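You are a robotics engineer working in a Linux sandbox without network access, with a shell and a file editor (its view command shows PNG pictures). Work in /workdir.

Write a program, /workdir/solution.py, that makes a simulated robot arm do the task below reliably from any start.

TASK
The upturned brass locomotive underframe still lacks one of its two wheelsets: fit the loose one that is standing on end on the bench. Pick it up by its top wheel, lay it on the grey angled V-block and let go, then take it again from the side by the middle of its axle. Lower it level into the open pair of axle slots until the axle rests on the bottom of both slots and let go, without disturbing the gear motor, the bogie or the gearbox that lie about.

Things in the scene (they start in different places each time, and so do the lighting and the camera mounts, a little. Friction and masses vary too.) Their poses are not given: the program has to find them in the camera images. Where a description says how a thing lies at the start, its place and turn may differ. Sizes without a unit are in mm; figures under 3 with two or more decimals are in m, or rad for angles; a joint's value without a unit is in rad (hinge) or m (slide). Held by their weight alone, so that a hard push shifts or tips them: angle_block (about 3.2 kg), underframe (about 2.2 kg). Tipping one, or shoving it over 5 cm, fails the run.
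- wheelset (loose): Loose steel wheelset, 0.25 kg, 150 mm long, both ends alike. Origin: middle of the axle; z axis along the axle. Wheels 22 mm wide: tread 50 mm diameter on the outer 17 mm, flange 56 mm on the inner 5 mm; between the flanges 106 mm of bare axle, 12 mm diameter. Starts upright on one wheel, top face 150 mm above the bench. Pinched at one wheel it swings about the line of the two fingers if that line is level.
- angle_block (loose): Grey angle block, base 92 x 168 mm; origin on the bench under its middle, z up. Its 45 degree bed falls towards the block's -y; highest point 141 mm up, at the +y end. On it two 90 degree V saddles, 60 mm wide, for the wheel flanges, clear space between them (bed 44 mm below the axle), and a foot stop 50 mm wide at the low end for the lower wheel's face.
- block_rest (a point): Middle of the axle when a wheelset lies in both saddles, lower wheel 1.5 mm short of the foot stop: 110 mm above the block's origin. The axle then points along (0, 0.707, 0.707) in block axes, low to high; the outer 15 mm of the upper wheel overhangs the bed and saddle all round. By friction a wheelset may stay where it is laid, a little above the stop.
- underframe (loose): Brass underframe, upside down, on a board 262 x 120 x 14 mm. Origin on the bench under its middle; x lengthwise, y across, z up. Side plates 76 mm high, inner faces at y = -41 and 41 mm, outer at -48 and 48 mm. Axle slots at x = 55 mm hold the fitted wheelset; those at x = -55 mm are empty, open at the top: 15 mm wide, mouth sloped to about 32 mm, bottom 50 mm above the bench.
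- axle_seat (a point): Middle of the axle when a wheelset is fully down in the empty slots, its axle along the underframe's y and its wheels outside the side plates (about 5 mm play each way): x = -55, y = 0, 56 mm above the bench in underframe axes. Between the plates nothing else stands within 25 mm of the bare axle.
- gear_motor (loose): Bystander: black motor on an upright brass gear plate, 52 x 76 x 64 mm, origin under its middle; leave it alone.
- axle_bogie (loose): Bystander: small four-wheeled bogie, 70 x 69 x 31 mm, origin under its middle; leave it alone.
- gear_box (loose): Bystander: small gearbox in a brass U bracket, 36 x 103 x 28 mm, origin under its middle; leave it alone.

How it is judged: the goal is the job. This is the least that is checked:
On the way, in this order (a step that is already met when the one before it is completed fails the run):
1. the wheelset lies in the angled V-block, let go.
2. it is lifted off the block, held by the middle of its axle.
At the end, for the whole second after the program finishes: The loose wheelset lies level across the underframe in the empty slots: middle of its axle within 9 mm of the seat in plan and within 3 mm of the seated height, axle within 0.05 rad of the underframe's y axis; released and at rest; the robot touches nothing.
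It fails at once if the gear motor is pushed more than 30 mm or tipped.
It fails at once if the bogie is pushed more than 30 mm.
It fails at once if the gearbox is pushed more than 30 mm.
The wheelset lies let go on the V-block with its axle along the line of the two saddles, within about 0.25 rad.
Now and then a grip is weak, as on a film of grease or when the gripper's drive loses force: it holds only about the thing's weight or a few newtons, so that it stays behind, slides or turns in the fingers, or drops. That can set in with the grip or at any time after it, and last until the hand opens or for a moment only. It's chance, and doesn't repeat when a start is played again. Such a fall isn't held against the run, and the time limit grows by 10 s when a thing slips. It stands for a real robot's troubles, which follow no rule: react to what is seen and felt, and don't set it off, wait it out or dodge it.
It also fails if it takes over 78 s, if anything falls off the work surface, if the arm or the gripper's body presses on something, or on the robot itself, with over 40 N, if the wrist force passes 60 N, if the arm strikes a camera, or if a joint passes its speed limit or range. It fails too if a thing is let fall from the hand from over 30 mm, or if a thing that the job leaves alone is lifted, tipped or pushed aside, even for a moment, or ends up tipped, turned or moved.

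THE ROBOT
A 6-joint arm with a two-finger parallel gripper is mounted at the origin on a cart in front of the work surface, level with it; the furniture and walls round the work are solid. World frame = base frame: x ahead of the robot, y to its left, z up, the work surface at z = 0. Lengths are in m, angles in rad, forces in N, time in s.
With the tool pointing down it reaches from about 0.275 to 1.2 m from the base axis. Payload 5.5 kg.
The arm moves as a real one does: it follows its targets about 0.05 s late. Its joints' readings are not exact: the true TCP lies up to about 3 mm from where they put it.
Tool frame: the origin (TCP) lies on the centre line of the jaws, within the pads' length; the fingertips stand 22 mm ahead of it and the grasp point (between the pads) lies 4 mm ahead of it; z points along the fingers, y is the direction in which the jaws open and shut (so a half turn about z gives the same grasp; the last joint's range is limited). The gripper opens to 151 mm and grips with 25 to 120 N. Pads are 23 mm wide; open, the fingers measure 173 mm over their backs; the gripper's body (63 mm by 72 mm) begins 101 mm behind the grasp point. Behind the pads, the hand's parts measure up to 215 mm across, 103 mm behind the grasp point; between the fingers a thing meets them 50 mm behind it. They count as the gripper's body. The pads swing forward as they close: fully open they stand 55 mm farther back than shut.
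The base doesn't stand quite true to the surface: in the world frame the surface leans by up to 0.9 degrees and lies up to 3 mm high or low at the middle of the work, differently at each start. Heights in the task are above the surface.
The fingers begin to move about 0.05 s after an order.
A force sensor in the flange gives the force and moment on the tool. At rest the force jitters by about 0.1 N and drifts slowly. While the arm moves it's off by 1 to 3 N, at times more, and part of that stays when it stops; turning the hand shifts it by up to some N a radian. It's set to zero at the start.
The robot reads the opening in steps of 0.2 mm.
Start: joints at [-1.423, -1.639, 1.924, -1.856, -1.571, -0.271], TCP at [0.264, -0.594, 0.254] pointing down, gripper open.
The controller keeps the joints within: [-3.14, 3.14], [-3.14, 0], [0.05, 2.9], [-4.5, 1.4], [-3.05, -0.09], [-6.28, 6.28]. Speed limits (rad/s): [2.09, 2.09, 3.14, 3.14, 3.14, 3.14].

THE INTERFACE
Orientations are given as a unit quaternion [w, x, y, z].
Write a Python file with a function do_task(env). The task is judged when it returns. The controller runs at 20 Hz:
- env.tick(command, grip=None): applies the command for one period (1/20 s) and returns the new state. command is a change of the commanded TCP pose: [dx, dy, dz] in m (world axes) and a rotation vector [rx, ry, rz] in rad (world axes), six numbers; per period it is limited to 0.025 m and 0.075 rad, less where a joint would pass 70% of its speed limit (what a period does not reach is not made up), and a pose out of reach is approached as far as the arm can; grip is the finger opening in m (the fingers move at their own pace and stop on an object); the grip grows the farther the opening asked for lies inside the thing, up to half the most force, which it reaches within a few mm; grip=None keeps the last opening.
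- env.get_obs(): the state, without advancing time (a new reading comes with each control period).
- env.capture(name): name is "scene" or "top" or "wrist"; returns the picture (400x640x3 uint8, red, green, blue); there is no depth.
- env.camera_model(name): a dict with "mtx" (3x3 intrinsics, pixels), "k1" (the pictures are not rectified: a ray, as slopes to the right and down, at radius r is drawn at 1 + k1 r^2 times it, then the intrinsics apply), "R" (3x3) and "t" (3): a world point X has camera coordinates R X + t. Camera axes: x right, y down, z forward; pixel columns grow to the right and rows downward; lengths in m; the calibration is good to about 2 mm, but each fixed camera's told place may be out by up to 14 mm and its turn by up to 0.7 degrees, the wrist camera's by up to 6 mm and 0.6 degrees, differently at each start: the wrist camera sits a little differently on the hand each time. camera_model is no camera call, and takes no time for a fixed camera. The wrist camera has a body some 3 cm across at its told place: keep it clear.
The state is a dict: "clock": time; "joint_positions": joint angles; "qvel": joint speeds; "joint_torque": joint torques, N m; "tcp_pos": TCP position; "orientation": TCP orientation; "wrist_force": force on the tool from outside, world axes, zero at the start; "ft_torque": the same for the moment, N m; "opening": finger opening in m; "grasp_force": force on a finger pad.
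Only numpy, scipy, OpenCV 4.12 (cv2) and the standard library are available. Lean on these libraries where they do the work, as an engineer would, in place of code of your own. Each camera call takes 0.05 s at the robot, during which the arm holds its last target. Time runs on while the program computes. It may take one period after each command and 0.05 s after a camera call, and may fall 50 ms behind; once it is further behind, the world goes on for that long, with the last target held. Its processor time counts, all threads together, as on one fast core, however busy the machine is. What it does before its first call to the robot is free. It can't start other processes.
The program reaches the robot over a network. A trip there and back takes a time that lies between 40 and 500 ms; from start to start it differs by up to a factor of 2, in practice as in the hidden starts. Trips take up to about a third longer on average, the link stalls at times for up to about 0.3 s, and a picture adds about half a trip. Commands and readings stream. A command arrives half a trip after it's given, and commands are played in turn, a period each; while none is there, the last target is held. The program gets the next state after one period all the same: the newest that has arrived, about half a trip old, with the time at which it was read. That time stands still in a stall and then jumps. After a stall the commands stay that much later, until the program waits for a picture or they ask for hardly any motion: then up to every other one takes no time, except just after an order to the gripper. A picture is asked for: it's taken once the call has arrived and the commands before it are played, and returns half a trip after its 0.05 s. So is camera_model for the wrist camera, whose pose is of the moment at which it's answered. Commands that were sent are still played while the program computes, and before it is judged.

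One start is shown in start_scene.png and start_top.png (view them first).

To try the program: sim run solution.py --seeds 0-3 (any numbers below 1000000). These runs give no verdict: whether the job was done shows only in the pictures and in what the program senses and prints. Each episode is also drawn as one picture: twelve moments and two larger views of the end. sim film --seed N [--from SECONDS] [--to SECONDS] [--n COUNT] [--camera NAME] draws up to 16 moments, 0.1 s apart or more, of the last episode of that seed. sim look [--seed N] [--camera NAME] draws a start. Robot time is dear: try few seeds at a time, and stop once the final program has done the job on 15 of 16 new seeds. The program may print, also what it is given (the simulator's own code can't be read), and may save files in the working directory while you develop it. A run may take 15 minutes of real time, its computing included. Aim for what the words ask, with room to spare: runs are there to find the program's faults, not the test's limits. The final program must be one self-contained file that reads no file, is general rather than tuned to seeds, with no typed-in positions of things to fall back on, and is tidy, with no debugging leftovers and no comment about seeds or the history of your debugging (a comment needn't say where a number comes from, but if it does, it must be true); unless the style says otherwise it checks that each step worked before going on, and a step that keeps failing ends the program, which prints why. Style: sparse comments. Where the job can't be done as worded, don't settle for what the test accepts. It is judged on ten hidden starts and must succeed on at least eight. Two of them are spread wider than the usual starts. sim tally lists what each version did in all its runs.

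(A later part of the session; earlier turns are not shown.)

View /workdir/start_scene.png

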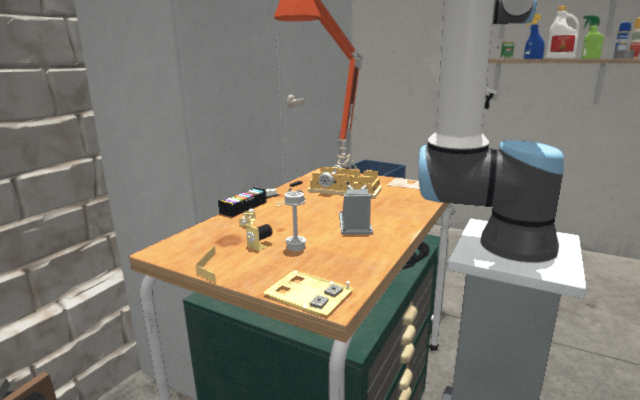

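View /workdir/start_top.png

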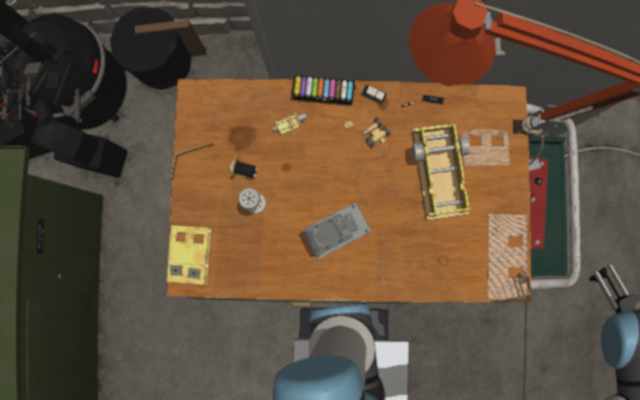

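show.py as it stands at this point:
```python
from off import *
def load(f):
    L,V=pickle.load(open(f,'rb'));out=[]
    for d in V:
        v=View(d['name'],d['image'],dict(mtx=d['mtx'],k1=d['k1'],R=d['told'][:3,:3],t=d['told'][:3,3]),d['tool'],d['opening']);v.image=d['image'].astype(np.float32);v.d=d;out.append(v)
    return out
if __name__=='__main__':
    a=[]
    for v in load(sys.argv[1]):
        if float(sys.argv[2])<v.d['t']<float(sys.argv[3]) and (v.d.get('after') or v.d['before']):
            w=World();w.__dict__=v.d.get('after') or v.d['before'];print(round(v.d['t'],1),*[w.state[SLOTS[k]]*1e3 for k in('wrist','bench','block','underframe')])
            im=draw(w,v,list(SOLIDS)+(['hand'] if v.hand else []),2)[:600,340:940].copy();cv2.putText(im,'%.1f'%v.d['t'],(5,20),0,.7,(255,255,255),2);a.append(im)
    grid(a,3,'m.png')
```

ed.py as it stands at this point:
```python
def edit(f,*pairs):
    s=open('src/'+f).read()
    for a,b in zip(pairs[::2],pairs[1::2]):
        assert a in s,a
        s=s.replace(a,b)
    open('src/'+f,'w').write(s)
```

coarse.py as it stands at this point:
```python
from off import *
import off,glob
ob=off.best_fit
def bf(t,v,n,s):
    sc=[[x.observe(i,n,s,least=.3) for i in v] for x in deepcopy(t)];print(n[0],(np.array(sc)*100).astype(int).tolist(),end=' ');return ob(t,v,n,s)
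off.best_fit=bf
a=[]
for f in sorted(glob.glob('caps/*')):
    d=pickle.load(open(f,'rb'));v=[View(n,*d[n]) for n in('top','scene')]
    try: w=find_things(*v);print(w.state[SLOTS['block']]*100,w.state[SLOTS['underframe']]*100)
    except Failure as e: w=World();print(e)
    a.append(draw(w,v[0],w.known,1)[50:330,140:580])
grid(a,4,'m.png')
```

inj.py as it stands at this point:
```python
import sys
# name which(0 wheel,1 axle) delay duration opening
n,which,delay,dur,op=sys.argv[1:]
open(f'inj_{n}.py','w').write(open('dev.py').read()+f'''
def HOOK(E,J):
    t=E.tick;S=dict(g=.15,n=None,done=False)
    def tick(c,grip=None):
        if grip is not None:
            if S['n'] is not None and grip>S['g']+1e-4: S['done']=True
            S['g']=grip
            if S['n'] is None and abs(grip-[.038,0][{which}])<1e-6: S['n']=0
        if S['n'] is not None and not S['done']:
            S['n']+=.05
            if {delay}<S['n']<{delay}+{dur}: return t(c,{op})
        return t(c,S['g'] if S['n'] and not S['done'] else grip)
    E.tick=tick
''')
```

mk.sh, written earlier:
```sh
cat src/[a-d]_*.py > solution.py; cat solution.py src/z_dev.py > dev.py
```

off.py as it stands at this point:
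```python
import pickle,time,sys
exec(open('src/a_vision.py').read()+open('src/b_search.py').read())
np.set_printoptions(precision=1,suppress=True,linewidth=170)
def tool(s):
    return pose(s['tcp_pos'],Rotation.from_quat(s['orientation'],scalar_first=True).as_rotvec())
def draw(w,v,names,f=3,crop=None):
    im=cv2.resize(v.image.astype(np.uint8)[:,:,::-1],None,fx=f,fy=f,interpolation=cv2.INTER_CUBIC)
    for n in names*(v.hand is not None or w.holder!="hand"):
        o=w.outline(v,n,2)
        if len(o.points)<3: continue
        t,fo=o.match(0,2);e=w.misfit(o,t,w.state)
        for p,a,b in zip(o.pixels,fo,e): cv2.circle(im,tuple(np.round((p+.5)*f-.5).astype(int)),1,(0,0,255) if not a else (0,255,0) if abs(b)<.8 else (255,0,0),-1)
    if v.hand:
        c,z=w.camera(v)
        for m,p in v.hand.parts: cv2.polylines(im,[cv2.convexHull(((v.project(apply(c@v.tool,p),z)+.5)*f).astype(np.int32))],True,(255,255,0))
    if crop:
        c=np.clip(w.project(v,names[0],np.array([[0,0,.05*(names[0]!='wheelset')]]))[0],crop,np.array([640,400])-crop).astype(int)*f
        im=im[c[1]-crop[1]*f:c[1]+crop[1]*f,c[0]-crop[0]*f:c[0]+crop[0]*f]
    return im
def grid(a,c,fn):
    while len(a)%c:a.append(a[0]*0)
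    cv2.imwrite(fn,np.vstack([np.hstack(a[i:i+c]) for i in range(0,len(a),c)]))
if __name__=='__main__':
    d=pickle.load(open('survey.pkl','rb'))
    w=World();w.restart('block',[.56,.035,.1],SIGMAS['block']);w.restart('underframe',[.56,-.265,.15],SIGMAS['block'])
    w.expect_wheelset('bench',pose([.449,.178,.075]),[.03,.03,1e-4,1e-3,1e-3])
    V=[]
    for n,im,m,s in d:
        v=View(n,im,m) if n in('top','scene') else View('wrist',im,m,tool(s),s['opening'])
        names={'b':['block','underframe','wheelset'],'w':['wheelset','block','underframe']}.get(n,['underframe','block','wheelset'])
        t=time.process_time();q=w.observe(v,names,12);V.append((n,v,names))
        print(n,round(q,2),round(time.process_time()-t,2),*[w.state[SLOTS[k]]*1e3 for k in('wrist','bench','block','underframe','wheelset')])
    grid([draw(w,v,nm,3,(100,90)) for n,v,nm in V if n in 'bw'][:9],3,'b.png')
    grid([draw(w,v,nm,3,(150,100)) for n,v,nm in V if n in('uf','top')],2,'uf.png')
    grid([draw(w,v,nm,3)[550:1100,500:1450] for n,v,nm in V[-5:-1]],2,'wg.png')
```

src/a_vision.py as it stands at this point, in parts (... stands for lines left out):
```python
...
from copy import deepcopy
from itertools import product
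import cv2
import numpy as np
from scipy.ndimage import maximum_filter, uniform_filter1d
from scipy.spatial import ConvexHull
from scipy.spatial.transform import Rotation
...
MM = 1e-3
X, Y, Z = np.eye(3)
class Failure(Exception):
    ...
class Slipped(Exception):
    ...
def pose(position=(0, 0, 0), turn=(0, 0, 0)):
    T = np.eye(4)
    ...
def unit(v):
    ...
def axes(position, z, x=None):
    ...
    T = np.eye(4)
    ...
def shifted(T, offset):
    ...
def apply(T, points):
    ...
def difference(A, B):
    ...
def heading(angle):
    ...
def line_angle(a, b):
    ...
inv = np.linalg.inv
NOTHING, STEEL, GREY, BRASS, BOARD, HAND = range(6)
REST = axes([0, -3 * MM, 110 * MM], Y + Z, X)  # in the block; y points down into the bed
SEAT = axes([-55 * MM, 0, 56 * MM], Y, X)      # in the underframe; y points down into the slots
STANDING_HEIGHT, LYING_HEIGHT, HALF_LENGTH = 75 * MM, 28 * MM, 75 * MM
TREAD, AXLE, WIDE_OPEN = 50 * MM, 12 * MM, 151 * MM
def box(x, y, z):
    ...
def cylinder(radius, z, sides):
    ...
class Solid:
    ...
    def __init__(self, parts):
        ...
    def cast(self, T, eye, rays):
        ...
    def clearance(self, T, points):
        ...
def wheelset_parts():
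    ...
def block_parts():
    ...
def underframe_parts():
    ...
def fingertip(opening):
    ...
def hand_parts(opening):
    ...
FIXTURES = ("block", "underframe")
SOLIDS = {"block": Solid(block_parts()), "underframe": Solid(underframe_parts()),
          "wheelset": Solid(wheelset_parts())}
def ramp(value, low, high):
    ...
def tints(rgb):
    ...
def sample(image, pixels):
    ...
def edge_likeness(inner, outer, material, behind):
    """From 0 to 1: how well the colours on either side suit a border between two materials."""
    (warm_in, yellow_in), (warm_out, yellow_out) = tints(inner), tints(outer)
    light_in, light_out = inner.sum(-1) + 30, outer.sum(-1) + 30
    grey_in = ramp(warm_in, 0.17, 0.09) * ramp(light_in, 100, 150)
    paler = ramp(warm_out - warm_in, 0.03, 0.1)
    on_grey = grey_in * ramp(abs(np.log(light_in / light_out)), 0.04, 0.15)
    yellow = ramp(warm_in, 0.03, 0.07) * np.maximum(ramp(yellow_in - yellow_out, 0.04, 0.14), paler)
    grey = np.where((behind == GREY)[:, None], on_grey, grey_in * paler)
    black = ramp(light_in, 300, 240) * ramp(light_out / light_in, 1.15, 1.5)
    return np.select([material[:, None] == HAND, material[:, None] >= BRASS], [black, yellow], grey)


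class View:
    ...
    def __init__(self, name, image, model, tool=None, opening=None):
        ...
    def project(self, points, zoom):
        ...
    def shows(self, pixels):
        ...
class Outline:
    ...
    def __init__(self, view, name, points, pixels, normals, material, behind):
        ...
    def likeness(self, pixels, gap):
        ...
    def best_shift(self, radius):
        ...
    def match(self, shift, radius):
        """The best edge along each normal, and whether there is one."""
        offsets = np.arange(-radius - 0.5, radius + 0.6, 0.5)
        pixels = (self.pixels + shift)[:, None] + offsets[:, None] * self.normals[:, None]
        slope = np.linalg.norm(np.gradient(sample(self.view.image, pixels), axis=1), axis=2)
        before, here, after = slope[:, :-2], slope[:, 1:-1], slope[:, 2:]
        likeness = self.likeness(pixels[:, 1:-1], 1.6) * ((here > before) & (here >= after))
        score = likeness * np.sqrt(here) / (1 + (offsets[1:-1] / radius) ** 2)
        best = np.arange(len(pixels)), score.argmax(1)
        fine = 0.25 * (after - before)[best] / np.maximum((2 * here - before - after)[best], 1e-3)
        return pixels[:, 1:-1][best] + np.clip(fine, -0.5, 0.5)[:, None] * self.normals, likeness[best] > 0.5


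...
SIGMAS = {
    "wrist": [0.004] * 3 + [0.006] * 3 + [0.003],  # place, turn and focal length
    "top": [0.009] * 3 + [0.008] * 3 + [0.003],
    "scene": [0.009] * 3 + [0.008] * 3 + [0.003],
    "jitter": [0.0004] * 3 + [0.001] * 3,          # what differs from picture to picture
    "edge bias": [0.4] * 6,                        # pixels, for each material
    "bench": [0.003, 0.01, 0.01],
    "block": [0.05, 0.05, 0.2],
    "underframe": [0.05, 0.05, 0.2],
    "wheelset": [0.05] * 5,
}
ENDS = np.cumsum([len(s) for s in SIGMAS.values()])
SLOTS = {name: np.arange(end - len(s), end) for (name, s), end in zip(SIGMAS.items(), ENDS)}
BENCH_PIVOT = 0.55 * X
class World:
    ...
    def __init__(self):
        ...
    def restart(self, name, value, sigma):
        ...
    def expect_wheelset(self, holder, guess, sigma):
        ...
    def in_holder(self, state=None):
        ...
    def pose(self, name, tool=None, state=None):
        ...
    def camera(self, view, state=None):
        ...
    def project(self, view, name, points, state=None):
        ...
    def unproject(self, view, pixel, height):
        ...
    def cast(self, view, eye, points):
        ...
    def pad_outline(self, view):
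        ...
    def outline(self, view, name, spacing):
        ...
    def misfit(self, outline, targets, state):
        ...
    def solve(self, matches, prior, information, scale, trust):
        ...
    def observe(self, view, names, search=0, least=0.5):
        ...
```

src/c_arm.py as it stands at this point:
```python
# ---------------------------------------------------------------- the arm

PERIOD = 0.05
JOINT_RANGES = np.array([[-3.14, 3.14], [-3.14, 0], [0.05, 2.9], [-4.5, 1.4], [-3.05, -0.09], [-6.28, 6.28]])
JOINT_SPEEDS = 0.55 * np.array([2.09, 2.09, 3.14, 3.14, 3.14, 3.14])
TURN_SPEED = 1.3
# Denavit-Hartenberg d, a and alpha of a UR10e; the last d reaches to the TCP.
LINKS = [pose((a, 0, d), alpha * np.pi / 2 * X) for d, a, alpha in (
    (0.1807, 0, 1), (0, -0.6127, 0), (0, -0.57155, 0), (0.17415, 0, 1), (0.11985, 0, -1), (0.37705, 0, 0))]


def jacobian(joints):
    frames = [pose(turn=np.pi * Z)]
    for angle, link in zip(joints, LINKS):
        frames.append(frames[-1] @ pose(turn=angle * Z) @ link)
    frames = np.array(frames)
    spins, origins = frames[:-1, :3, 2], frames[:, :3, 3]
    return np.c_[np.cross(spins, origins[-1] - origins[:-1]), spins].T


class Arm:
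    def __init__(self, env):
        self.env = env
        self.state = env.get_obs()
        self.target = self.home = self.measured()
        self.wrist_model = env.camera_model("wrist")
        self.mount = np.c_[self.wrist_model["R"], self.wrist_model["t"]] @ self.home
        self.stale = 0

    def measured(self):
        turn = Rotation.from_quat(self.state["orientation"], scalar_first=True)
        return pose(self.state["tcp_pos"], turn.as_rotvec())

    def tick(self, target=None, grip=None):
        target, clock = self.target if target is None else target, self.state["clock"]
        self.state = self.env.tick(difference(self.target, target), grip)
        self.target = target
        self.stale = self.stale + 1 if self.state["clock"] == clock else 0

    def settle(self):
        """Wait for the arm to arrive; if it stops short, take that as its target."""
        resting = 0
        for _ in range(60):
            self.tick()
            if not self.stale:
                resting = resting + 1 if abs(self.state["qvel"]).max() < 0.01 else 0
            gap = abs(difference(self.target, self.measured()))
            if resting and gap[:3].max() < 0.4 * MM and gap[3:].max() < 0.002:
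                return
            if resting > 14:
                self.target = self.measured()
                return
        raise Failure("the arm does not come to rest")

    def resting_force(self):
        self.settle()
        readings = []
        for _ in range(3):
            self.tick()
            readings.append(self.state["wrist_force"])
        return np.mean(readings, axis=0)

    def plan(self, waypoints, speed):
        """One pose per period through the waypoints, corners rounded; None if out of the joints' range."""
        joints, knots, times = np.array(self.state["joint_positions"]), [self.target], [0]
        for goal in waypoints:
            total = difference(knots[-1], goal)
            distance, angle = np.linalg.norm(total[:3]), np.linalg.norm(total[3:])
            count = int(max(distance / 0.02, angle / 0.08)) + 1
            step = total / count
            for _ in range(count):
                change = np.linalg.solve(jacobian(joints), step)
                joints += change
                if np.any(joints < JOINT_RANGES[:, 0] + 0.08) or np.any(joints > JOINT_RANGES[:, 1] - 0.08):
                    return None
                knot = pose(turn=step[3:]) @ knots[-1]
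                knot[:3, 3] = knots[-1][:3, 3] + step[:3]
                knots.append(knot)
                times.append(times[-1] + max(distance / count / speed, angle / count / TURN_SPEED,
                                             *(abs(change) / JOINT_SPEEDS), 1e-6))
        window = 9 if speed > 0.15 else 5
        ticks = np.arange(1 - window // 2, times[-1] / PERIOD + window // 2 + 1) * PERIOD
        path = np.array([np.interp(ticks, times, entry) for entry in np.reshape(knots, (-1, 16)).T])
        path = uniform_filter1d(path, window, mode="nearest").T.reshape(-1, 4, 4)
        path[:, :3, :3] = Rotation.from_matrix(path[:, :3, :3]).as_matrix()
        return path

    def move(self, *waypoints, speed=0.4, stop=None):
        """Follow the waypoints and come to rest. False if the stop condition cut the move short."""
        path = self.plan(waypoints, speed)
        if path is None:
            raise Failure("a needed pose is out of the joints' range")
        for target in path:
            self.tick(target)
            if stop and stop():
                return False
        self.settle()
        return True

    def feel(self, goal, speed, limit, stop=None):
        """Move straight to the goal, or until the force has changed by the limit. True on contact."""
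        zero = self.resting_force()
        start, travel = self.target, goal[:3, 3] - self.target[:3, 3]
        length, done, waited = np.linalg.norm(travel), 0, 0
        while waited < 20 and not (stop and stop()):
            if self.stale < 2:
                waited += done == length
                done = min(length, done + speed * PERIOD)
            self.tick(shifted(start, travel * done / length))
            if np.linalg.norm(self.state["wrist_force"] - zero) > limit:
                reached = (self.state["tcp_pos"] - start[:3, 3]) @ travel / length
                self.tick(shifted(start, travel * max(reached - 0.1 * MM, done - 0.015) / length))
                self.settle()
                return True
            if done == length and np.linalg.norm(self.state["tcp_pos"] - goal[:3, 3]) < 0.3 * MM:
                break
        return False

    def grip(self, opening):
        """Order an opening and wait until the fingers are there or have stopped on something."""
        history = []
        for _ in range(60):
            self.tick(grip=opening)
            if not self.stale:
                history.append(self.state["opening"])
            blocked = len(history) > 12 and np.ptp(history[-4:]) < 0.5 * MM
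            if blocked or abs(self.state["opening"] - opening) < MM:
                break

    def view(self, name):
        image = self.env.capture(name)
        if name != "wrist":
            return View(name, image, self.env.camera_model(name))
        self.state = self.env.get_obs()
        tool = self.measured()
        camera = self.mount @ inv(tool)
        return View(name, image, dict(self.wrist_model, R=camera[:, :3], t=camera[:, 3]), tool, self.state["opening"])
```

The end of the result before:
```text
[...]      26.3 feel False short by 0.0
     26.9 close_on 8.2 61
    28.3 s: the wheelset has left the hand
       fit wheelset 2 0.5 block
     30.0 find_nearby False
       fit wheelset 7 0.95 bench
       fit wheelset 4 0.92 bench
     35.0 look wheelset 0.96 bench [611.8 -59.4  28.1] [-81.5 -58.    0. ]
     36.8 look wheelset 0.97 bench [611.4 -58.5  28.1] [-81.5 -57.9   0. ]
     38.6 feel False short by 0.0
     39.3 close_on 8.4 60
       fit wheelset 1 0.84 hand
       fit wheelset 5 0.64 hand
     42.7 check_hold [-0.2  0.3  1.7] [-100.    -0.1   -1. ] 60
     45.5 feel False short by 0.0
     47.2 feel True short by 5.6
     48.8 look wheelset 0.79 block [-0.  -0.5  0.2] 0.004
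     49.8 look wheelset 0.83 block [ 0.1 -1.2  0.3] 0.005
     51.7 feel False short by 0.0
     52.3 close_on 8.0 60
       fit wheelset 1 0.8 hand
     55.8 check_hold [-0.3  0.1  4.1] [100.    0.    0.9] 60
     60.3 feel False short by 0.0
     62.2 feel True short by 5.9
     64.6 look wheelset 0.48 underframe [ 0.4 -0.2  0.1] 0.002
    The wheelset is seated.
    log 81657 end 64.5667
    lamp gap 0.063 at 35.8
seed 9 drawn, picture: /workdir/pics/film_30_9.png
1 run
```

```bash
cd /workdir; python3 show.py log_81657.pkl 36 70 >/dev/null
```

View /workdir/m.png

View /workdir/pics/film_30_9.png

```bash
cd /workdir; cat src/d_job.py
```

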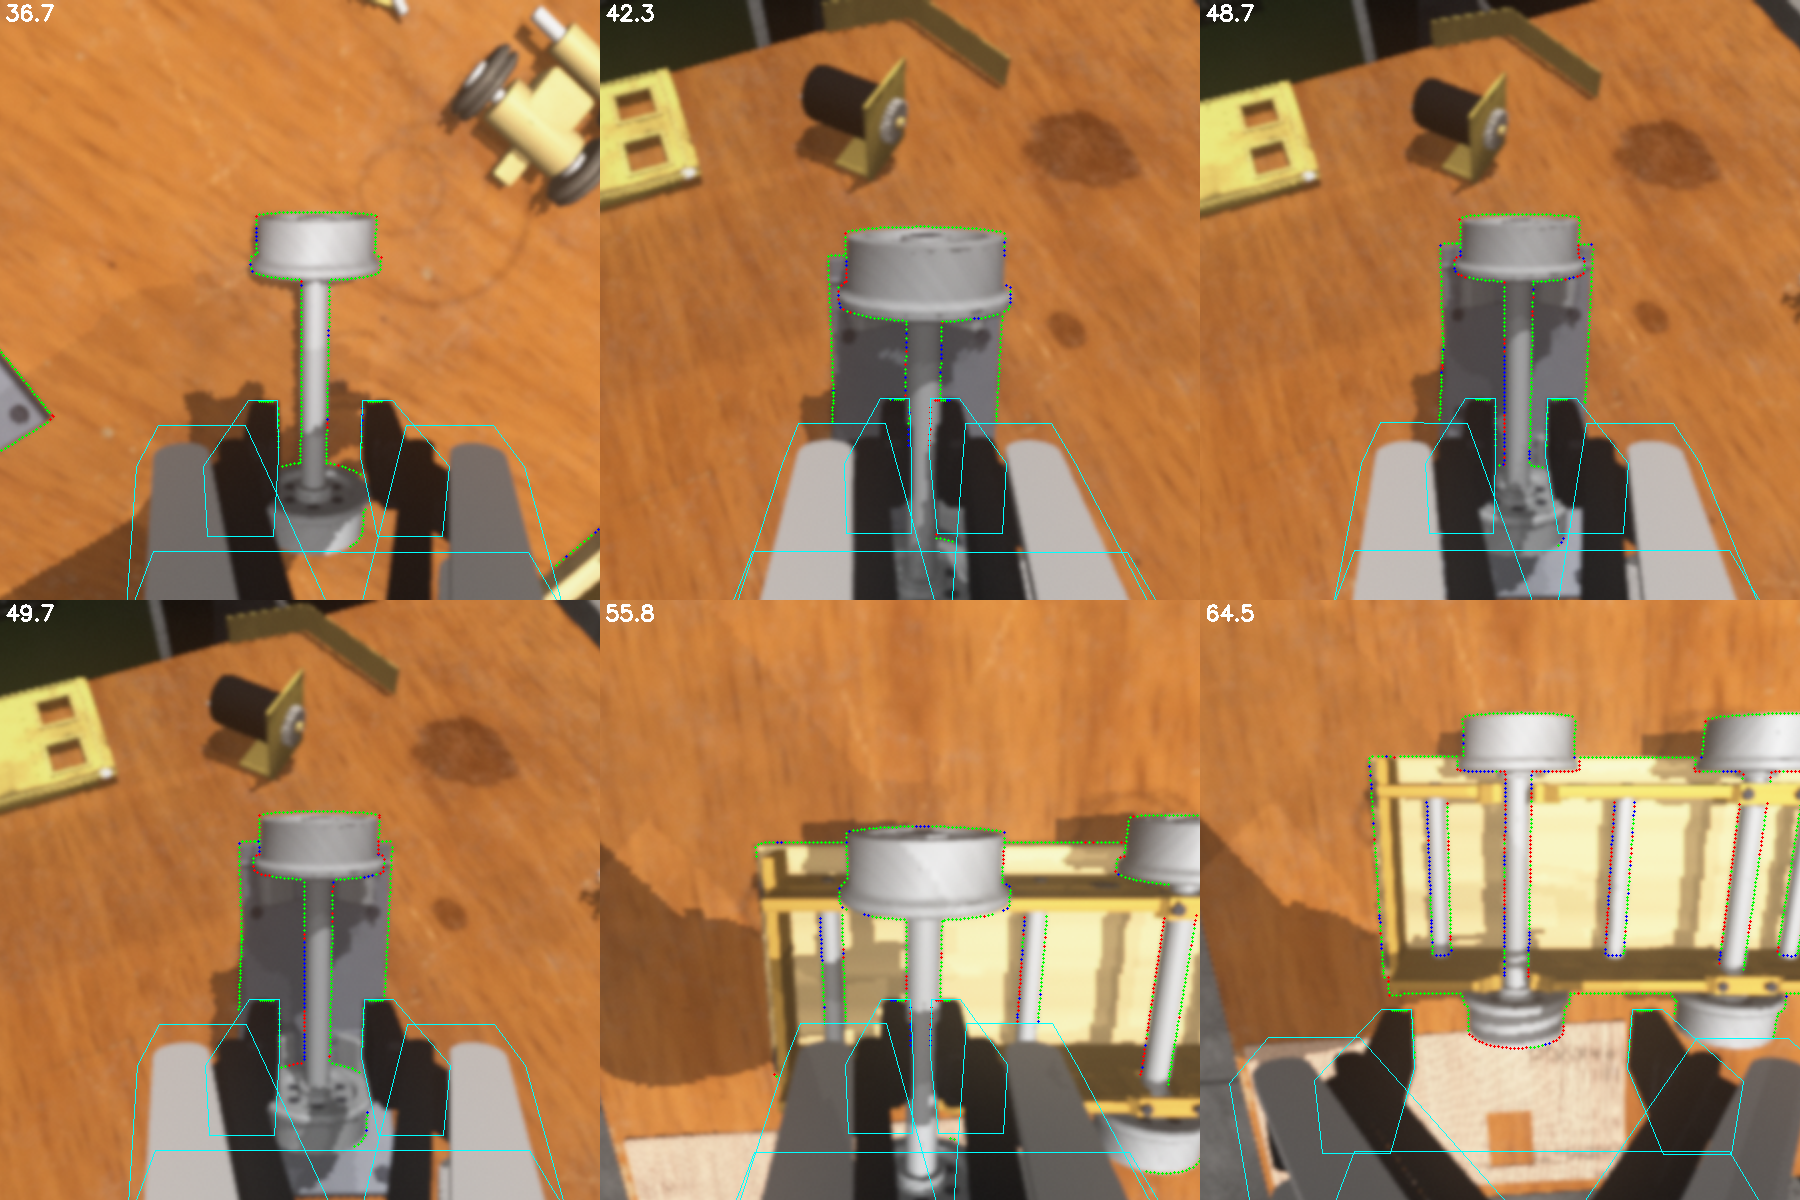

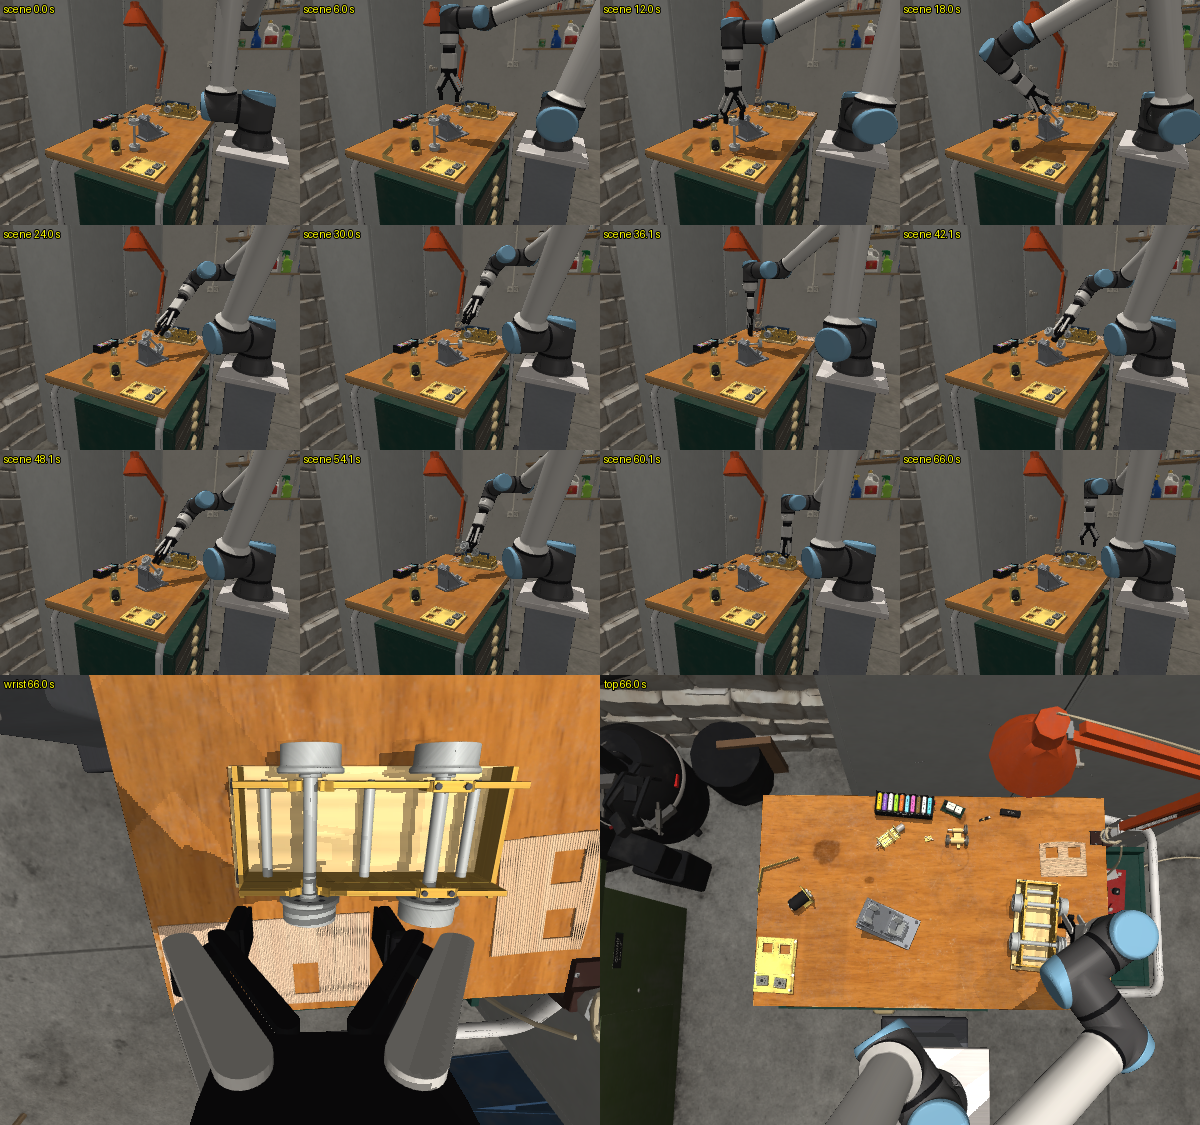

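```text
# ---------------------------------------------------------------- the job

WHEEL_OPENING, AXLE_OPENING = 80 * MM, 32 * MM
WHEEL_BITE = 13.5 * MM   # of the 15 mm that overhang the block
TRAVEL_HEIGHT, SKIM_HEIGHT = 0.24, 0.175
INBOARD = 0.52           # farther out, a raised wrist comes near the lamp
ROUNDS = 7


def downward(position, x):
    return axes(position, -Z, x)


def backed(tool, distance):
    return tool @ pose(-distance * Z)


def at_height(tool, height):
    return shifted(tool, (height - tool[2, 3]) * Z)


def overhead(tool, height=TRAVEL_HEIGHT):
    return shifted(at_height(tool, height), min(0, INBOARD - tool[0, 3]) * X)


class Job:
    def __init__(self, env):
        self.arm = Arm(env)
        self.arm.tick(grip=WHEEL_OPENING)
        views = [self.arm.view("top"), self.arm.view("scene")]
        self.world = find_things(*views)
        self.empty_views = [(view.image, silhouette(self.world, view, "wheelset", 2)) for view in views]
        self.width = None  # of what the hand holds
        self.last_place = self.checked_opening = None
        self.from_block = self.regripped = False
        self.uphill = 1 * MM

    def run(self):
        self.survey()
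        trouble = None
        for _ in range(ROUNDS):
            try:
                if self.width is None:
                    self.take()
                if (self.from_block or self.regripped) and self.held_by_middle():
                    self.fit_in_slots()
                else:
                    self.lay_on_block()
            except Slipped as slip:
                trouble = slip
                print(f"{self.arm.state['clock']:.1f} s: {slip}")
                self.recover()
            if self.regripped and self.seated():
                return
        raise Failure(f"too many tries; last trouble: {trouble}")

    # ---- looking

    def look(self, name, search=8):
        names = [name] + [other for other in SOLIDS if other != name] + ([] if self.width else ["hand"])
        if self.world.sigma == LYING:  # it may have rolled on
            self.world.expect_wheelset("bench", self.world.in_holder(), LYING)
            search = 40
        return self.world.observe(self.arm.view("wrist"), names, search, least=0.4)

    def viewpoint(self, name, x, height=TRAVEL_HEIGHT, back=0.05):
        return overhead(downward(self.world.pose(name)[:3, 3] - back * x, x), height)

    def survey(self):
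        """Wrist pictures from different sides fix the things and the camera's mount."""
        across = self.wheel_heading()
        seen = set()
        for name, x, height in (("underframe", -Y, 0.2), ("block", -Y, 0.22), ("block", across, 0.22),
                                ("wheelset", across, 0.22)):
            self.arm.move(self.viewpoint(name, x, height))
            if self.look(name, search=12 if seen else 36):
                seen.add(name)
        if len(seen) < len(SOLIDS):
            raise Failure(f"the wrist camera could not confirm: {', '.join(SOLIDS.keys() - seen)}")

    def offset(self, holder, place):
        """The wheelset's middle in the axes of a resting place, and the angle between the two axles."""
        T = inv(self.world.pose(holder) @ place) @ self.world.pose("wheelset", self.arm.target)
        return T[:3, 3], line_angle(T[:3, 2], Z)

    def on_block(self):
        offset, angle = self.offset("block", REST)
        return self.width is None and np.all(abs(offset) < np.array([5, 5, 12]) * MM) and angle < 0.12

    def seated(self):
        offset, angle = self.offset("underframe", SEAT)
        return self.width is None and np.all(abs(offset) < np.array([4, 2.5, 7]) * MM) and angle < 0.045

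    def standing(self):
        return abs(self.world.pose("wheelset")[2, 2]) > 0.9

    # ---- holding

    def empty(self):
        return self.arm.state["opening"] < self.width - 8 * MM

    def grip_changed(self):
        return abs(self.arm.state["opening"] - self.checked_opening) > 0.5 * MM

    def held_by_middle(self):
        held = self.world.in_holder()
        return self.width == AXLE and abs(held[0, 3]) < 12 * MM and line_angle(held[:3, 2], X) < 0.2

    def check_hold(self, *others):
        """Measure how the wheelset sits in the hand."""
        view = self.arm.view("wrist")
        if self.empty():
            raise Slipped("the wheelset has left the hand")
        self.checked_opening = view.opening
        names = ["wheelset", *others]
        unmoved = suppose(self.world, "hand", self.world.in_holder(), PINCHED[self.width])
        world, score = best_fit([unmoved], [view], names, 0)
        if score < 0.7 or (self.width == AXLE and "block" in others):  # the block's end looks like a wheel
            other, other_score = best_fit(held_trials(self.world, view, self.width), [view], names, 4)
            if other_score and other.support > world.support + 5:
                world, score = other, other_score
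        if score < 0.45:
            print("the wheelset is felt but not seen clearly; keeping its last known pose")
            return
        held = world.in_holder()
        nearest = held[2, 3] - (HALF_LENGTH * abs(held[2, 2]) if self.width == TREAD else
                                held[0, 3] * held[2, 2] / held[0, 2])
        if nearest > fingertip(self.width) + 4 * MM:
            raise Slipped("the wheelset has stayed behind")
        self.world = world

    def carry(self, *waypoints, speed=0.3):
        if not self.arm.move(*waypoints, speed=speed, stop=self.empty):
            raise Slipped("the wheelset has left the hand")

    def close_on(self, width):
        arm = self.arm
        arm.grip(width - 12 * MM)
        if not -7 * MM < arm.state["opening"] - width < 3 * MM:
            raise Slipped(f"the fingers closed to {arm.state['opening'] / MM:.0f} mm, not {width / MM:.0f} mm")
        if arm.state["grasp_force"] < 20:
            raise Slipped(f"the grip is weak, {arm.state['grasp_force']:.0f} N")
        held = inv(arm.target) @ self.world.pose("wheelset")
        middle, axle = held[:3, 3] * (X + Z), held[:3, 2] * (X + Z)
        self.world.expect_wheelset("hand", axes(middle, axle, np.cross(Y, axle)), PINCHED[width])
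        self.width = width

    def let_go(self, play):
        self.arm.grip(self.width + play)
        if self.arm.state["opening"] < self.width + 3 * MM:
            raise Failure("the fingers do not open")
        self.width = None

    def clearance(self, tool, opening):
        corners = [points for _, points in hand_parts(opening)]
        points = apply(tool, np.vstack([((p[:, None] + p) / 2).reshape(-1, 3) for p in corners]))
        gaps = [SOLIDS[name].clearance(self.world.pose(name), points) for name in FIXTURES]
        return min(*gaps, apply(inv(self.world.pose("bench")), points)[:, 2].min())

    # ---- the steps

    def wheel_heading(self):
        """Tool x for which one finger ends up under the wheel and one over it, so that it cannot swing."""
        across = self.world.pose("block")[:3, 0]
        return across if across[0] > 0 else -across

    def approach(self, grasp, distance):
        """Waypoints from where the hand is to a distance short of a grasp."""
        start, goal = self.arm.target, backed(grasp, distance)
        gap = difference(start, goal)
        if np.linalg.norm(gap[:2]) < 0.08 and np.linalg.norm(gap[3:]) < 0.5:
            return [goal]
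        return [overhead(start), overhead(goal), at_height(goal, max(SKIM_HEIGHT, goal[2, 3])), goal]

    def wheel_grasp(self):
        wheelset = self.world.pose("wheelset")
        up = wheelset[:3, 2] * np.sign(wheelset[2, 2])
        position = wheelset[:3, 3] + (HALF_LENGTH - WHEEL_BITE + fingertip(TREAD)) * up
        return axes(position, -up, self.wheel_heading())

    def axle_grasp(self):
        """Square to the axle, from as far above as there is room for, camera towards the higher wheel."""
        wheelset = self.world.pose("wheelset")
        middle, axle = wheelset[:3, 3], wheelset[:3, 2]
        axle = axle * np.sign(axle[2] if abs(axle[2]) > 0.3 else axle @ heading(0.5))
        for slide, depth, side, roll in product((0, 8, -8, 20, -20), (1, 10), (1, -1), (0, 0.3, -0.3, 0.6, -0.6)):
            square = axes(middle + slide * MM * axle, axle[2] * axle - Z, side * axle)
            grasp = backed(square @ pose(turn=roll * X), depth * MM)
            if (min(self.clearance(backed(grasp, d), AXLE_OPENING) for d in (0, 0.02, 0.04)) > 2 * MM
                    and self.arm.plan(self.approach(grasp, 0.07) + [grasp], 0.4) is not None):
                return grasp
        raise Failure("there is no room to grip the axle where the wheelset lies")

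    def take(self):
        arm, by_wheel = self.arm, self.standing()
        choose, width, opening, distance = ((self.wheel_grasp, TREAD, WHEEL_OPENING, 0.035) if by_wheel else
                                            (self.axle_grasp, AXLE, AXLE_OPENING, 0.07))
        arm.tick(grip=opening)
        for _ in range(4):
            self.last_place = self.world.holder, self.world.in_holder(), self.world.sigma
            arm.move(*self.approach(choose(), distance))
            if not self.look("wheelset") and not self.on_block():
                raise Slipped("the wheelset is not where it was expected")
            if np.linalg.norm(difference(self.last_place[1], self.world.in_holder())[:3]) < 6 * MM:
                break
        grasp, self.from_block = choose(), self.on_block()
        arm.move(backed(grasp, 0.03), speed=0.15)
        if arm.feel(grasp, 0.04, 8):
            raise Slipped("the fingers met something on their way in")
        self.close_on(width)
        self.carry(backed(grasp, 0.025 if by_wheel else 0.045), speed=0.12)
        if by_wheel:
            self.check_hold()

    def tool_for(self, place):
        """The tool pose that puts the held wheelset in a resting place."""
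        held = self.world.in_holder()
        middle, axle = held[:3, 3], held[:3, 2]
        if self.width == TREAD:
            side = np.sign(place[:3, 0] @ self.wheel_heading())
            return place @ inv(axes(middle, -np.sign(axle[2]) * axle, side * X))
        side = 1 if place[2, 2] > 0.3 else np.sign(place[:3, 2] @ self.arm.target[:3, 0])
        return place @ inv(axes(middle, side * np.sign(axle[0]) * axle, side * Y))

    def set_down(self, holder, place, hover):
        """Line the wheelset up over a resting place by sight, then lower it until it bears."""
        def goal(above):
            return self.tool_for(self.world.pose(holder) @ place @ pose(-above * Y))

        def height():
            return -self.offset(holder, place)[0][1]

        arm = self.arm
        self.carry(*self.route(goal(hover)))
        for _ in range(4):
            self.check_hold(holder)
            if holder == "underframe":
                if not self.held_by_middle():
                    print("the wheelset has slid in the hand; back to the block")
                    return False
                self.regripped = True
            level = min(hover, height())
            swung = self.offset(holder, place)[1] > 0.08
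            self.carry(goal(hover if swung else level), speed=0.1)
            if swung:
                continue
            if level < 7 * MM or arm.feel(goal(6 * MM), 0.018, 8, self.grip_changed) or not self.grip_changed():
                break
        bears = height() > 9 * MM or arm.feel(goal(-6 * MM), 0.006, 5, self.empty)
        if not bears:  # a weak grip yields before the force shows
            arm.settle()
            self.check_hold(holder)
        if height() < (8 if bears and holder == "underframe" else 4.5) * MM:
            return True
        print(f"the wheelset did not go down into the {holder}")
        self.carry(goal(hover), speed=0.1)
        return False

    def route(self, goal):
        """Waypoints that carry the wheelset no higher than it needs to clear what stands on the bench."""
        start = self.arm.target
        total = difference(start, goal)
        if np.linalg.norm(total[:2]) < 0.03 and np.linalg.norm(total[3:]) < 0.2:
            return [goal]
        load = apply(self.world.in_holder(), cylinder(28, np.linspace(-75, 75, 9), 8))
        for height in np.arange(0.12, 0.4, 0.02):
            ends = [at_height(tool, max(height, tool[2, 3])) for tool in (start, goal)]
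            shift = ends[1][:3, 3] - ends[0][:3, 3]
            swept = np.vstack([apply(pose(ends[0][:3, 3] + f * shift, f * total[3:]), load @ start[:3, :3].T)
                               for f in np.linspace(0, 1, 12)])
            gap = min(SOLIDS[name].clearance(self.world.pose(name), swept) for name in FIXTURES)
            if gap > 0.018 and swept[:, 2].min() > 0.09:
                break
        return ends + [goal]

    def lay_on_block(self):
        if not self.set_down("block", REST @ pose(self.uphill * Z), 0.026):
            self.uphill = 4 * MM  # it has most likely caught on the foot stop
            return
        by_wheel = self.width == TREAD
        self.let_go(22 * MM if by_wheel else 8 * MM)
        self.arm.move(backed(self.arm.target, 0.05 if by_wheel else 0.07), speed=0.15)
        self.world.expect_wheelset("block", REST, CRADLED)
        if not (self.look("wheelset", 4) and self.on_block()):
            raise Slipped("the wheelset does not lie in the saddles")

    def fit_in_slots(self):
        if not self.set_down("underframe", SEAT, 0.058):
            return
        self.let_go(14 * MM)
        self.arm.move(backed(self.arm.target, 0.06), speed=0.15)
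        self.arm.tick(grip=WHEEL_OPENING)
        self.arm.move(self.arm.target @ pose((-0.04, 0, -0.04)), speed=0.15)
        self.world.expect_wheelset("underframe", SEAT, CRADLED)
        if not (self.look("wheelset", 4) and self.seated()):
            raise Slipped("the wheelset does not lie in the slots")

    # ---- after a slip

    def recover(self):
        arm = self.arm
        arm.settle()
        arm.grip(WHEEL_OPENING if arm.state["opening"] > AXLE_OPENING + MM else max(arm.state["opening"], 24 * MM))
        self.width = None
        arm.move(backed(arm.target, 0.04), speed=0.15)
        for name in FIXTURES:  # a falling wheelset may have nudged them
            self.world.covariance[SLOTS[name], SLOTS[name]] += np.square([0.002, 0.002, 0.02])
        if not self.find_nearby():
            self.find_anywhere()

    def find_nearby(self):
        """Look whether the wheelset has stayed behind, or has dropped into a resting place under the hand."""
        trials = [suppose(self.world, *place) for place in
                  (self.last_place, ("block", REST, CRADLED), ("underframe", SEAT, CRADLED))]
        near = [trial for trial in trials
                if np.linalg.norm(difference(self.arm.target, trial.pose("wheelset"))[:3]) < 0.18]
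        view = self.arm.view("wrist")
        world, score = best_fit(near, [view], ["wheelset", "block"], 4)
        vacant = without_wheelset(self.world)
        vacant.observe(view, ["block"], 4)
        if score < 0.55 or world.support < vacant.support + 10:
            return False
        self.world = world
        return self.on_block() or self.seated() or (world.holder == "bench" and score > 0.75)

    def find_anywhere(self):
        """Clear the view of the fixed cameras, find the wheelset and measure it from close by."""
        arm = self.arm
        raised = at_height(arm.target, max(arm.target[2, 3], SKIM_HEIGHT))
        parked = downward(arm.home[:3, 3] + 0.1 * (X + Y), heading(0.5))
        arm.move(raised, overhead(raised, max(raised[2, 3], TRAVEL_HEIGHT)), parked)
        arm.tick(grip=WHEEL_OPENING)
        self.world = without_wheelset(self.world)
        for _ in range(3):
            views = [arm.view("top"), arm.view("scene")]
            for name in FIXTURES:
                self.world.observe(views[0], [name], 10)
            settled, askew = (best_fit(trials, views, ["wheelset"], 2)
                              for trials in fallen_trials(self.world, views, self.empty_views))
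            world, score = askew if askew[1] > settled[1] + 0.12 else settled
            if score > 0.35:
                break
        else:
            raise Failure("the wheelset is nowhere in sight")
        self.world = world
        far = world.pose("wheelset")[0, 3] > INBOARD + 0.1
        arm.move(self.viewpoint("wheelset", Y if far else heading(0.5), back=0.02))
        self.look("wheelset", 16)


def do_task(env):
    try:
        Job(env).run()
        print("The wheelset is seated.")
    except Failure as failure:
        print(f"Stopped: {failure}.")
```

```bash
cd /workdir; mv log_81657.pkl old/log_9b.pkl; mv log_73987.pkl old/log_8b.pkl
cat > sh.py <<'E'
from show import *
for f in['old/log_9b.pkl','old/log_8b.pkl']:
    o=[]
    for v in load(f)[2:]:
        if v.hand and 'after' in v.d:
            w=World();w.__dict__.update(v.d['after']);o.append(int(100*w.observe(v,(['wheelset'] if len(o)>2 else [])+['underframe','block'][::1 if len(o)==0 else -1],0,0)))
    print(o)
E
python3 sh.py
python3 - <<'E'
from ed import edit
edit('a_vision.py','''        slope = np.linalg.norm(np.gradient(sample(self.view.image, pixels), axis=1), axis=2)
''','''        change = np.gradient(sample(self.view.image, pixels), axis=1)
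        by_colour = (self.material <= GREY) & (self.behind != GREY)  # shading misplaces a round thing's edge
        change[by_colour] -= 0.75 * change[by_colour].mean(2, keepdims=True)
        slope = np.linalg.norm(change, axis=2)
''','warm_out - warm_in, 0.03, 0.1)','warm_out - warm_in, 0.02, 0.08)')
edit('c_arm.py','''        history = []
''','''        history = [self.state["opening"]]
''','''            blocked = len(history) > 12 and np.ptp(history[-4:]) < 0.5 * MM
            if blocked or abs(''','''            under_way = np.ptp(history) > 2 * MM or len(history) > 25
            if (under_way and np.ptp(history[-5:]) < 0.5 * MM) or abs(''')
edit('d_job.py','''    return shifted(at_height(tool, height), min(0, INBOARD - tool[0, 3]) * X)''','''    reach = max(tool[0, 3], backed(tool, 0.25)[0, 3])
    return shifted(at_height(tool, height), min(0, INBOARD - reach) * X)''',
'''        view = self.arm.view("wrist")
        if self.empty''','''        self.arm.settle()
        view = self.arm.view("wrist")
        if self.empty''','''            arm.settle()
            self.check_hold''','''            self.check_hold''','[4, 2.5, 7]','[4, 3, 7]',
'''            if self.regripped and self.seated():
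''','''            if self.regripped and self.seated():
                (along, down, across), angle = self.offset("underframe", SEAT)
                print(f"Seated: {np.hypot(along, across) / MM:.1f} mm off in plan, "
                      f"{-down / MM:.1f} mm in height, {angle:.3f} rad.")
''','''        print("The wheelset is seated.")
''','','''        trouble = None
''','','''                trouble = slip
''','','f"too many tries; last trouble: {trouble}"','f"the troubles above have used up all {ROUNDS} tries"')
E
python3 sh.py; python3 coarse.py | cut -c1-150; sh mk.sh;  python3 inj.py a 1 1.75 0.2 0.0119;python3 inj.py b 1 3.1 0.6 0.014; sim run inj_a.py --seeds 10 | tail -n +18;  sim run inj_b.py --seeds 11 | tail -n +18
```

```text
[76, 99, 97, 98, 98, 100, 84, 94, 78, 6, 97, 94, 85, 76, 81, 84, 48]
[75, 97, 97, 100, 97, 90, 0, 95, 87, 80, 75, 73, 77, 73, 93, 84]
[93, 99, 99, 100, 100, 98, 84, 96, 78, 5, 98, 97, 86, 76, 80, 95, 87]
[87, 99, 97, 100, 97, 89, 0, 95, 88, 75, 77, 72, 76, 76, 94, 97]
block [[97, 84], [96, 39]] underframe [[96, 83], [69, 54]] wheelset [[100, 100], [0, 0], [0, 0], [0, 0]] [45.2  2.8 -5. ] [ 52.5 -15.2  20.5]
block [[99, 86], [79, 37]] underframe [[95, 79], [68, 59]] wheelset [[100, 100], [0, 0], [32, 0], [0, 0]] [59.3  7.8 -2.8] [ 47.1 -14.    8. ]
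block [[100, 95], [85, 42]] underframe [[95, 76], [66, 54]] wheelset [[100, 100], [0, 0], [31, 0], [0, 0]] [57.5 11.6 15. ] [ 61.8 -20.3 609.2]
block [[80, 38], [97, 86]] underframe [[93, 68], [65, 51]] wheelset [[100, 74], [0, 0], [33, 0], [32, 0]] [ 54.9  -0.4 597.5] [ 62.6 -21.1  -4.8]
block [[98, 90], [77, 39]] underframe [[96, 85], [67, 61]] wheelset [[100, 88], [0, 0], [32, 0], [30, 0]] [ 58.   -3.1 579.5] [ 50.3 -26.7  21.9]
block [[100, 0], [100, 81]] underframe [[96, 91], [63, 61]] wheelset [[100, 100], [30, 0], [0, 0], [0, 0]] [ 45.2   5.6 635.3] [ 51.2 -12.   10.2]
block [[80, 0], [100, 77]] underframe [[97, 70], [68, 46]] wheelset [[98, 92], [0, 0], [33, 0], [32, 0]] [ 56.9   8.9 615.9] [ 62.4 -13.8  -2.1]
block [[98, 87], [93, 40]] underframe [[93, 88], [63, 59]] wheelset [[100, 98], [0, 0], [0, 0], [0, 0]] [49.7  6.5 -9.3] [ 52.1 -21.3 614.1]
block [[99, 96], [74, 37]] underframe [[94, 68], [64, 51]] wheelset [[100, 97], [0, 0], [0, 0], [0, 0]] [ 56.4  13.1 587.4] [ 46.8 -25.  617.5]
block [[89, 0], [99, 81]] underframe [[94, 93], [63, 62]] wheelset [[100, 100], [0, 0], [0, 0], [0, 0]] [ 53.7   9.2 657.8] [ 58.2 -14.4  20.6]
block [[97, 60], [73, 0]] underframe [[96, 77], [65, 56]] wheelset [[100, 100], [30, 0], [30, 0], [0, 0]] [63.7 15.1 -1. ] [ 51.4 -22.  612.5]
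block [[100, 91], [96, 40]] underframe [[94, 86], [63, 62]] wheelset [[97, 97], [0, 0], [0, 0], [0, 0]] [ 50.2  13.5 587.6] [ 50.6 -28.9  -7.9]
block [[100, 87], [100, 48]] underframe [[93, 86], [66, 64]] wheelset [[97, 67], [0, 0], [0, 0], [0, 0]] [46.2 11.6 40.3] [ 62.8 -17.9  -9.3]
block [[99, 90], [99, 36]] underframe [[94, 78], [60, 59]] wheelset [[98, 93], [0, 0], [0, 0], [31, 0]] [ 44.7   2.  611.1] [ 59.  -17.3  -4.5]
     17.5 feel False short by 0.0
     19.2 feel True short by 5.6
     20.6 look wheelset 0.98 block [-0.4  0.1 -1.8] 0.004
     24.1 look wheelset 0.82 block [-0.1  0.2 -0.6] 0.003
     26.0 feel False short by 0.0
     26.7 close_on 8.2 61
    28.1 s: the wheelset has left the hand
       fit wheelset 0 0 None
     29.7 find_nearby False
       fit wheelset 7 0.97 bench
       fit wheelset 4 0.97 bench
     35.1 look wheelset 0.99 bench [455.7  54.7  28. ] [ 28.6 -95.8   0. ]
     37.5 look wheelset 0.99 bench [455.7  55.2  28.1] [ 28.5 -95.8   0.1]
     39.4 feel False short by 0.0
     39.9 close_on 8.4 60
       fit wheelset 1 0.9 hand
       fit wheelset 5 0.91 hand
     43.2 check_hold [0.7 0.5 1.1] [-100.    -0.2   -1. ] 60
     45.1 feel False short by 0.0
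     47.1 feel True short by 3.7
     48.5 look wheelset 0.72 block [ 2.1 -0.3 -0.3] 0.038
     49.5 look wheelset 0.64 block [ 2.  -0.6 -0.3] 0.04
     51.4 feel False short by 0.0
     51.9 close_on 7.8 62
       fit wheelset 1 0.97 hand
     55.4 check_hold [0.4 0.2 5. ] [100.    0.   -2.5] 61
     58.9 feel False short by 0.0
     60.4 feel True short by 6.8
     62.6 look wheelset 0.98 underframe [ 0.3 -0.2 -0.6] 0.004
    Seated: 0.7 mm off in plan, 0.2 mm in height, 0.004 rad.
    log 78504 end 62.575
    lamp gap 0.068 at 29.4
seed 10 drawn, picture: /workdir/pics/film_31_10.png
1 run
     17.2 feel False short by 0.0
     18.8 feel True short by 5.2
     20.2 look wheelset 0.94 block [-0.   0.4 -1.2] 0.001
     23.6 look wheelset 0.71 block [ 0.4  0.5 -0.5] 0.001
     25.5 feel False short by 0.0
     26.0 close_on 8.2 61
       fit wheelset 1 0.36 hand
       fit wheelset 5 0.57 hand
    29.0 s: the wheelset has stayed behind
       fit wheelset 1 0.97 underframe
     30.8 find_nearby True
     31.8 look wheelset 0.97 underframe [ 0.5  0.2 -0.8] 0.016
     33.6 feel False short by 0.0
     34.1 close_on 8.4 60
       fit wheelset 1 0.8 hand
       fit wheelset 5 0.74 hand
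     37.6 check_hold [ 0.4  0.6 -9.6] [96.2  0.2 27.3] 61
       fit wheelset 1 0.82 hand
       fit wheelset 5 0.84 hand
     38.8 check_hold [  0.8   0.5 -13.2] [96.5  0.1 26.2] 61
     40.0 feel True short by 17.7
    the wheelset did not go down into the block
       fit wheelset 1 0.81 hand
       fit wheelset 5 0.85 hand
     41.6 check_hold [0.4 0.1 1.9] [100.    0.    2.4] 61
       fit wheelset 1 0.84 hand
       fit wheelset 5 0.89 hand
     42.9 check_hold [0.7 0.1 1.7] [100.   -0.1   2.2] 61
     44.9 feel False short by 0.0
     47.2 feel True short by 2.7
     48.7 look wheelset 0.83 block [0.9 0.7 1. ] 0.01
     49.7 look wheelset 0.77 block [0.9 0.9 0.8] 0.008
     51.5 feel False short by 0.0
     52.0 close_on 8.0 61
       fit wheelset 1 0.98 hand
     55.2 check_hold [0.1 0.  4.4] [100.   -0.    1.1] 61
     59.5 feel False short by 0.0
     61.3 feel True short by 5.2
     63.4 look wheelset 0.97 underframe [ 0.4  0.7 -0.7] 0.011
    Seated: 0.8 mm off in plan, -0.7 mm in height, 0.011 rad.
    log 11188 end 63.425
    lamp gap 0.110 at 53.5
seed 11 drawn, picture: /workdir/pics/film_32_11.png
1 run
```

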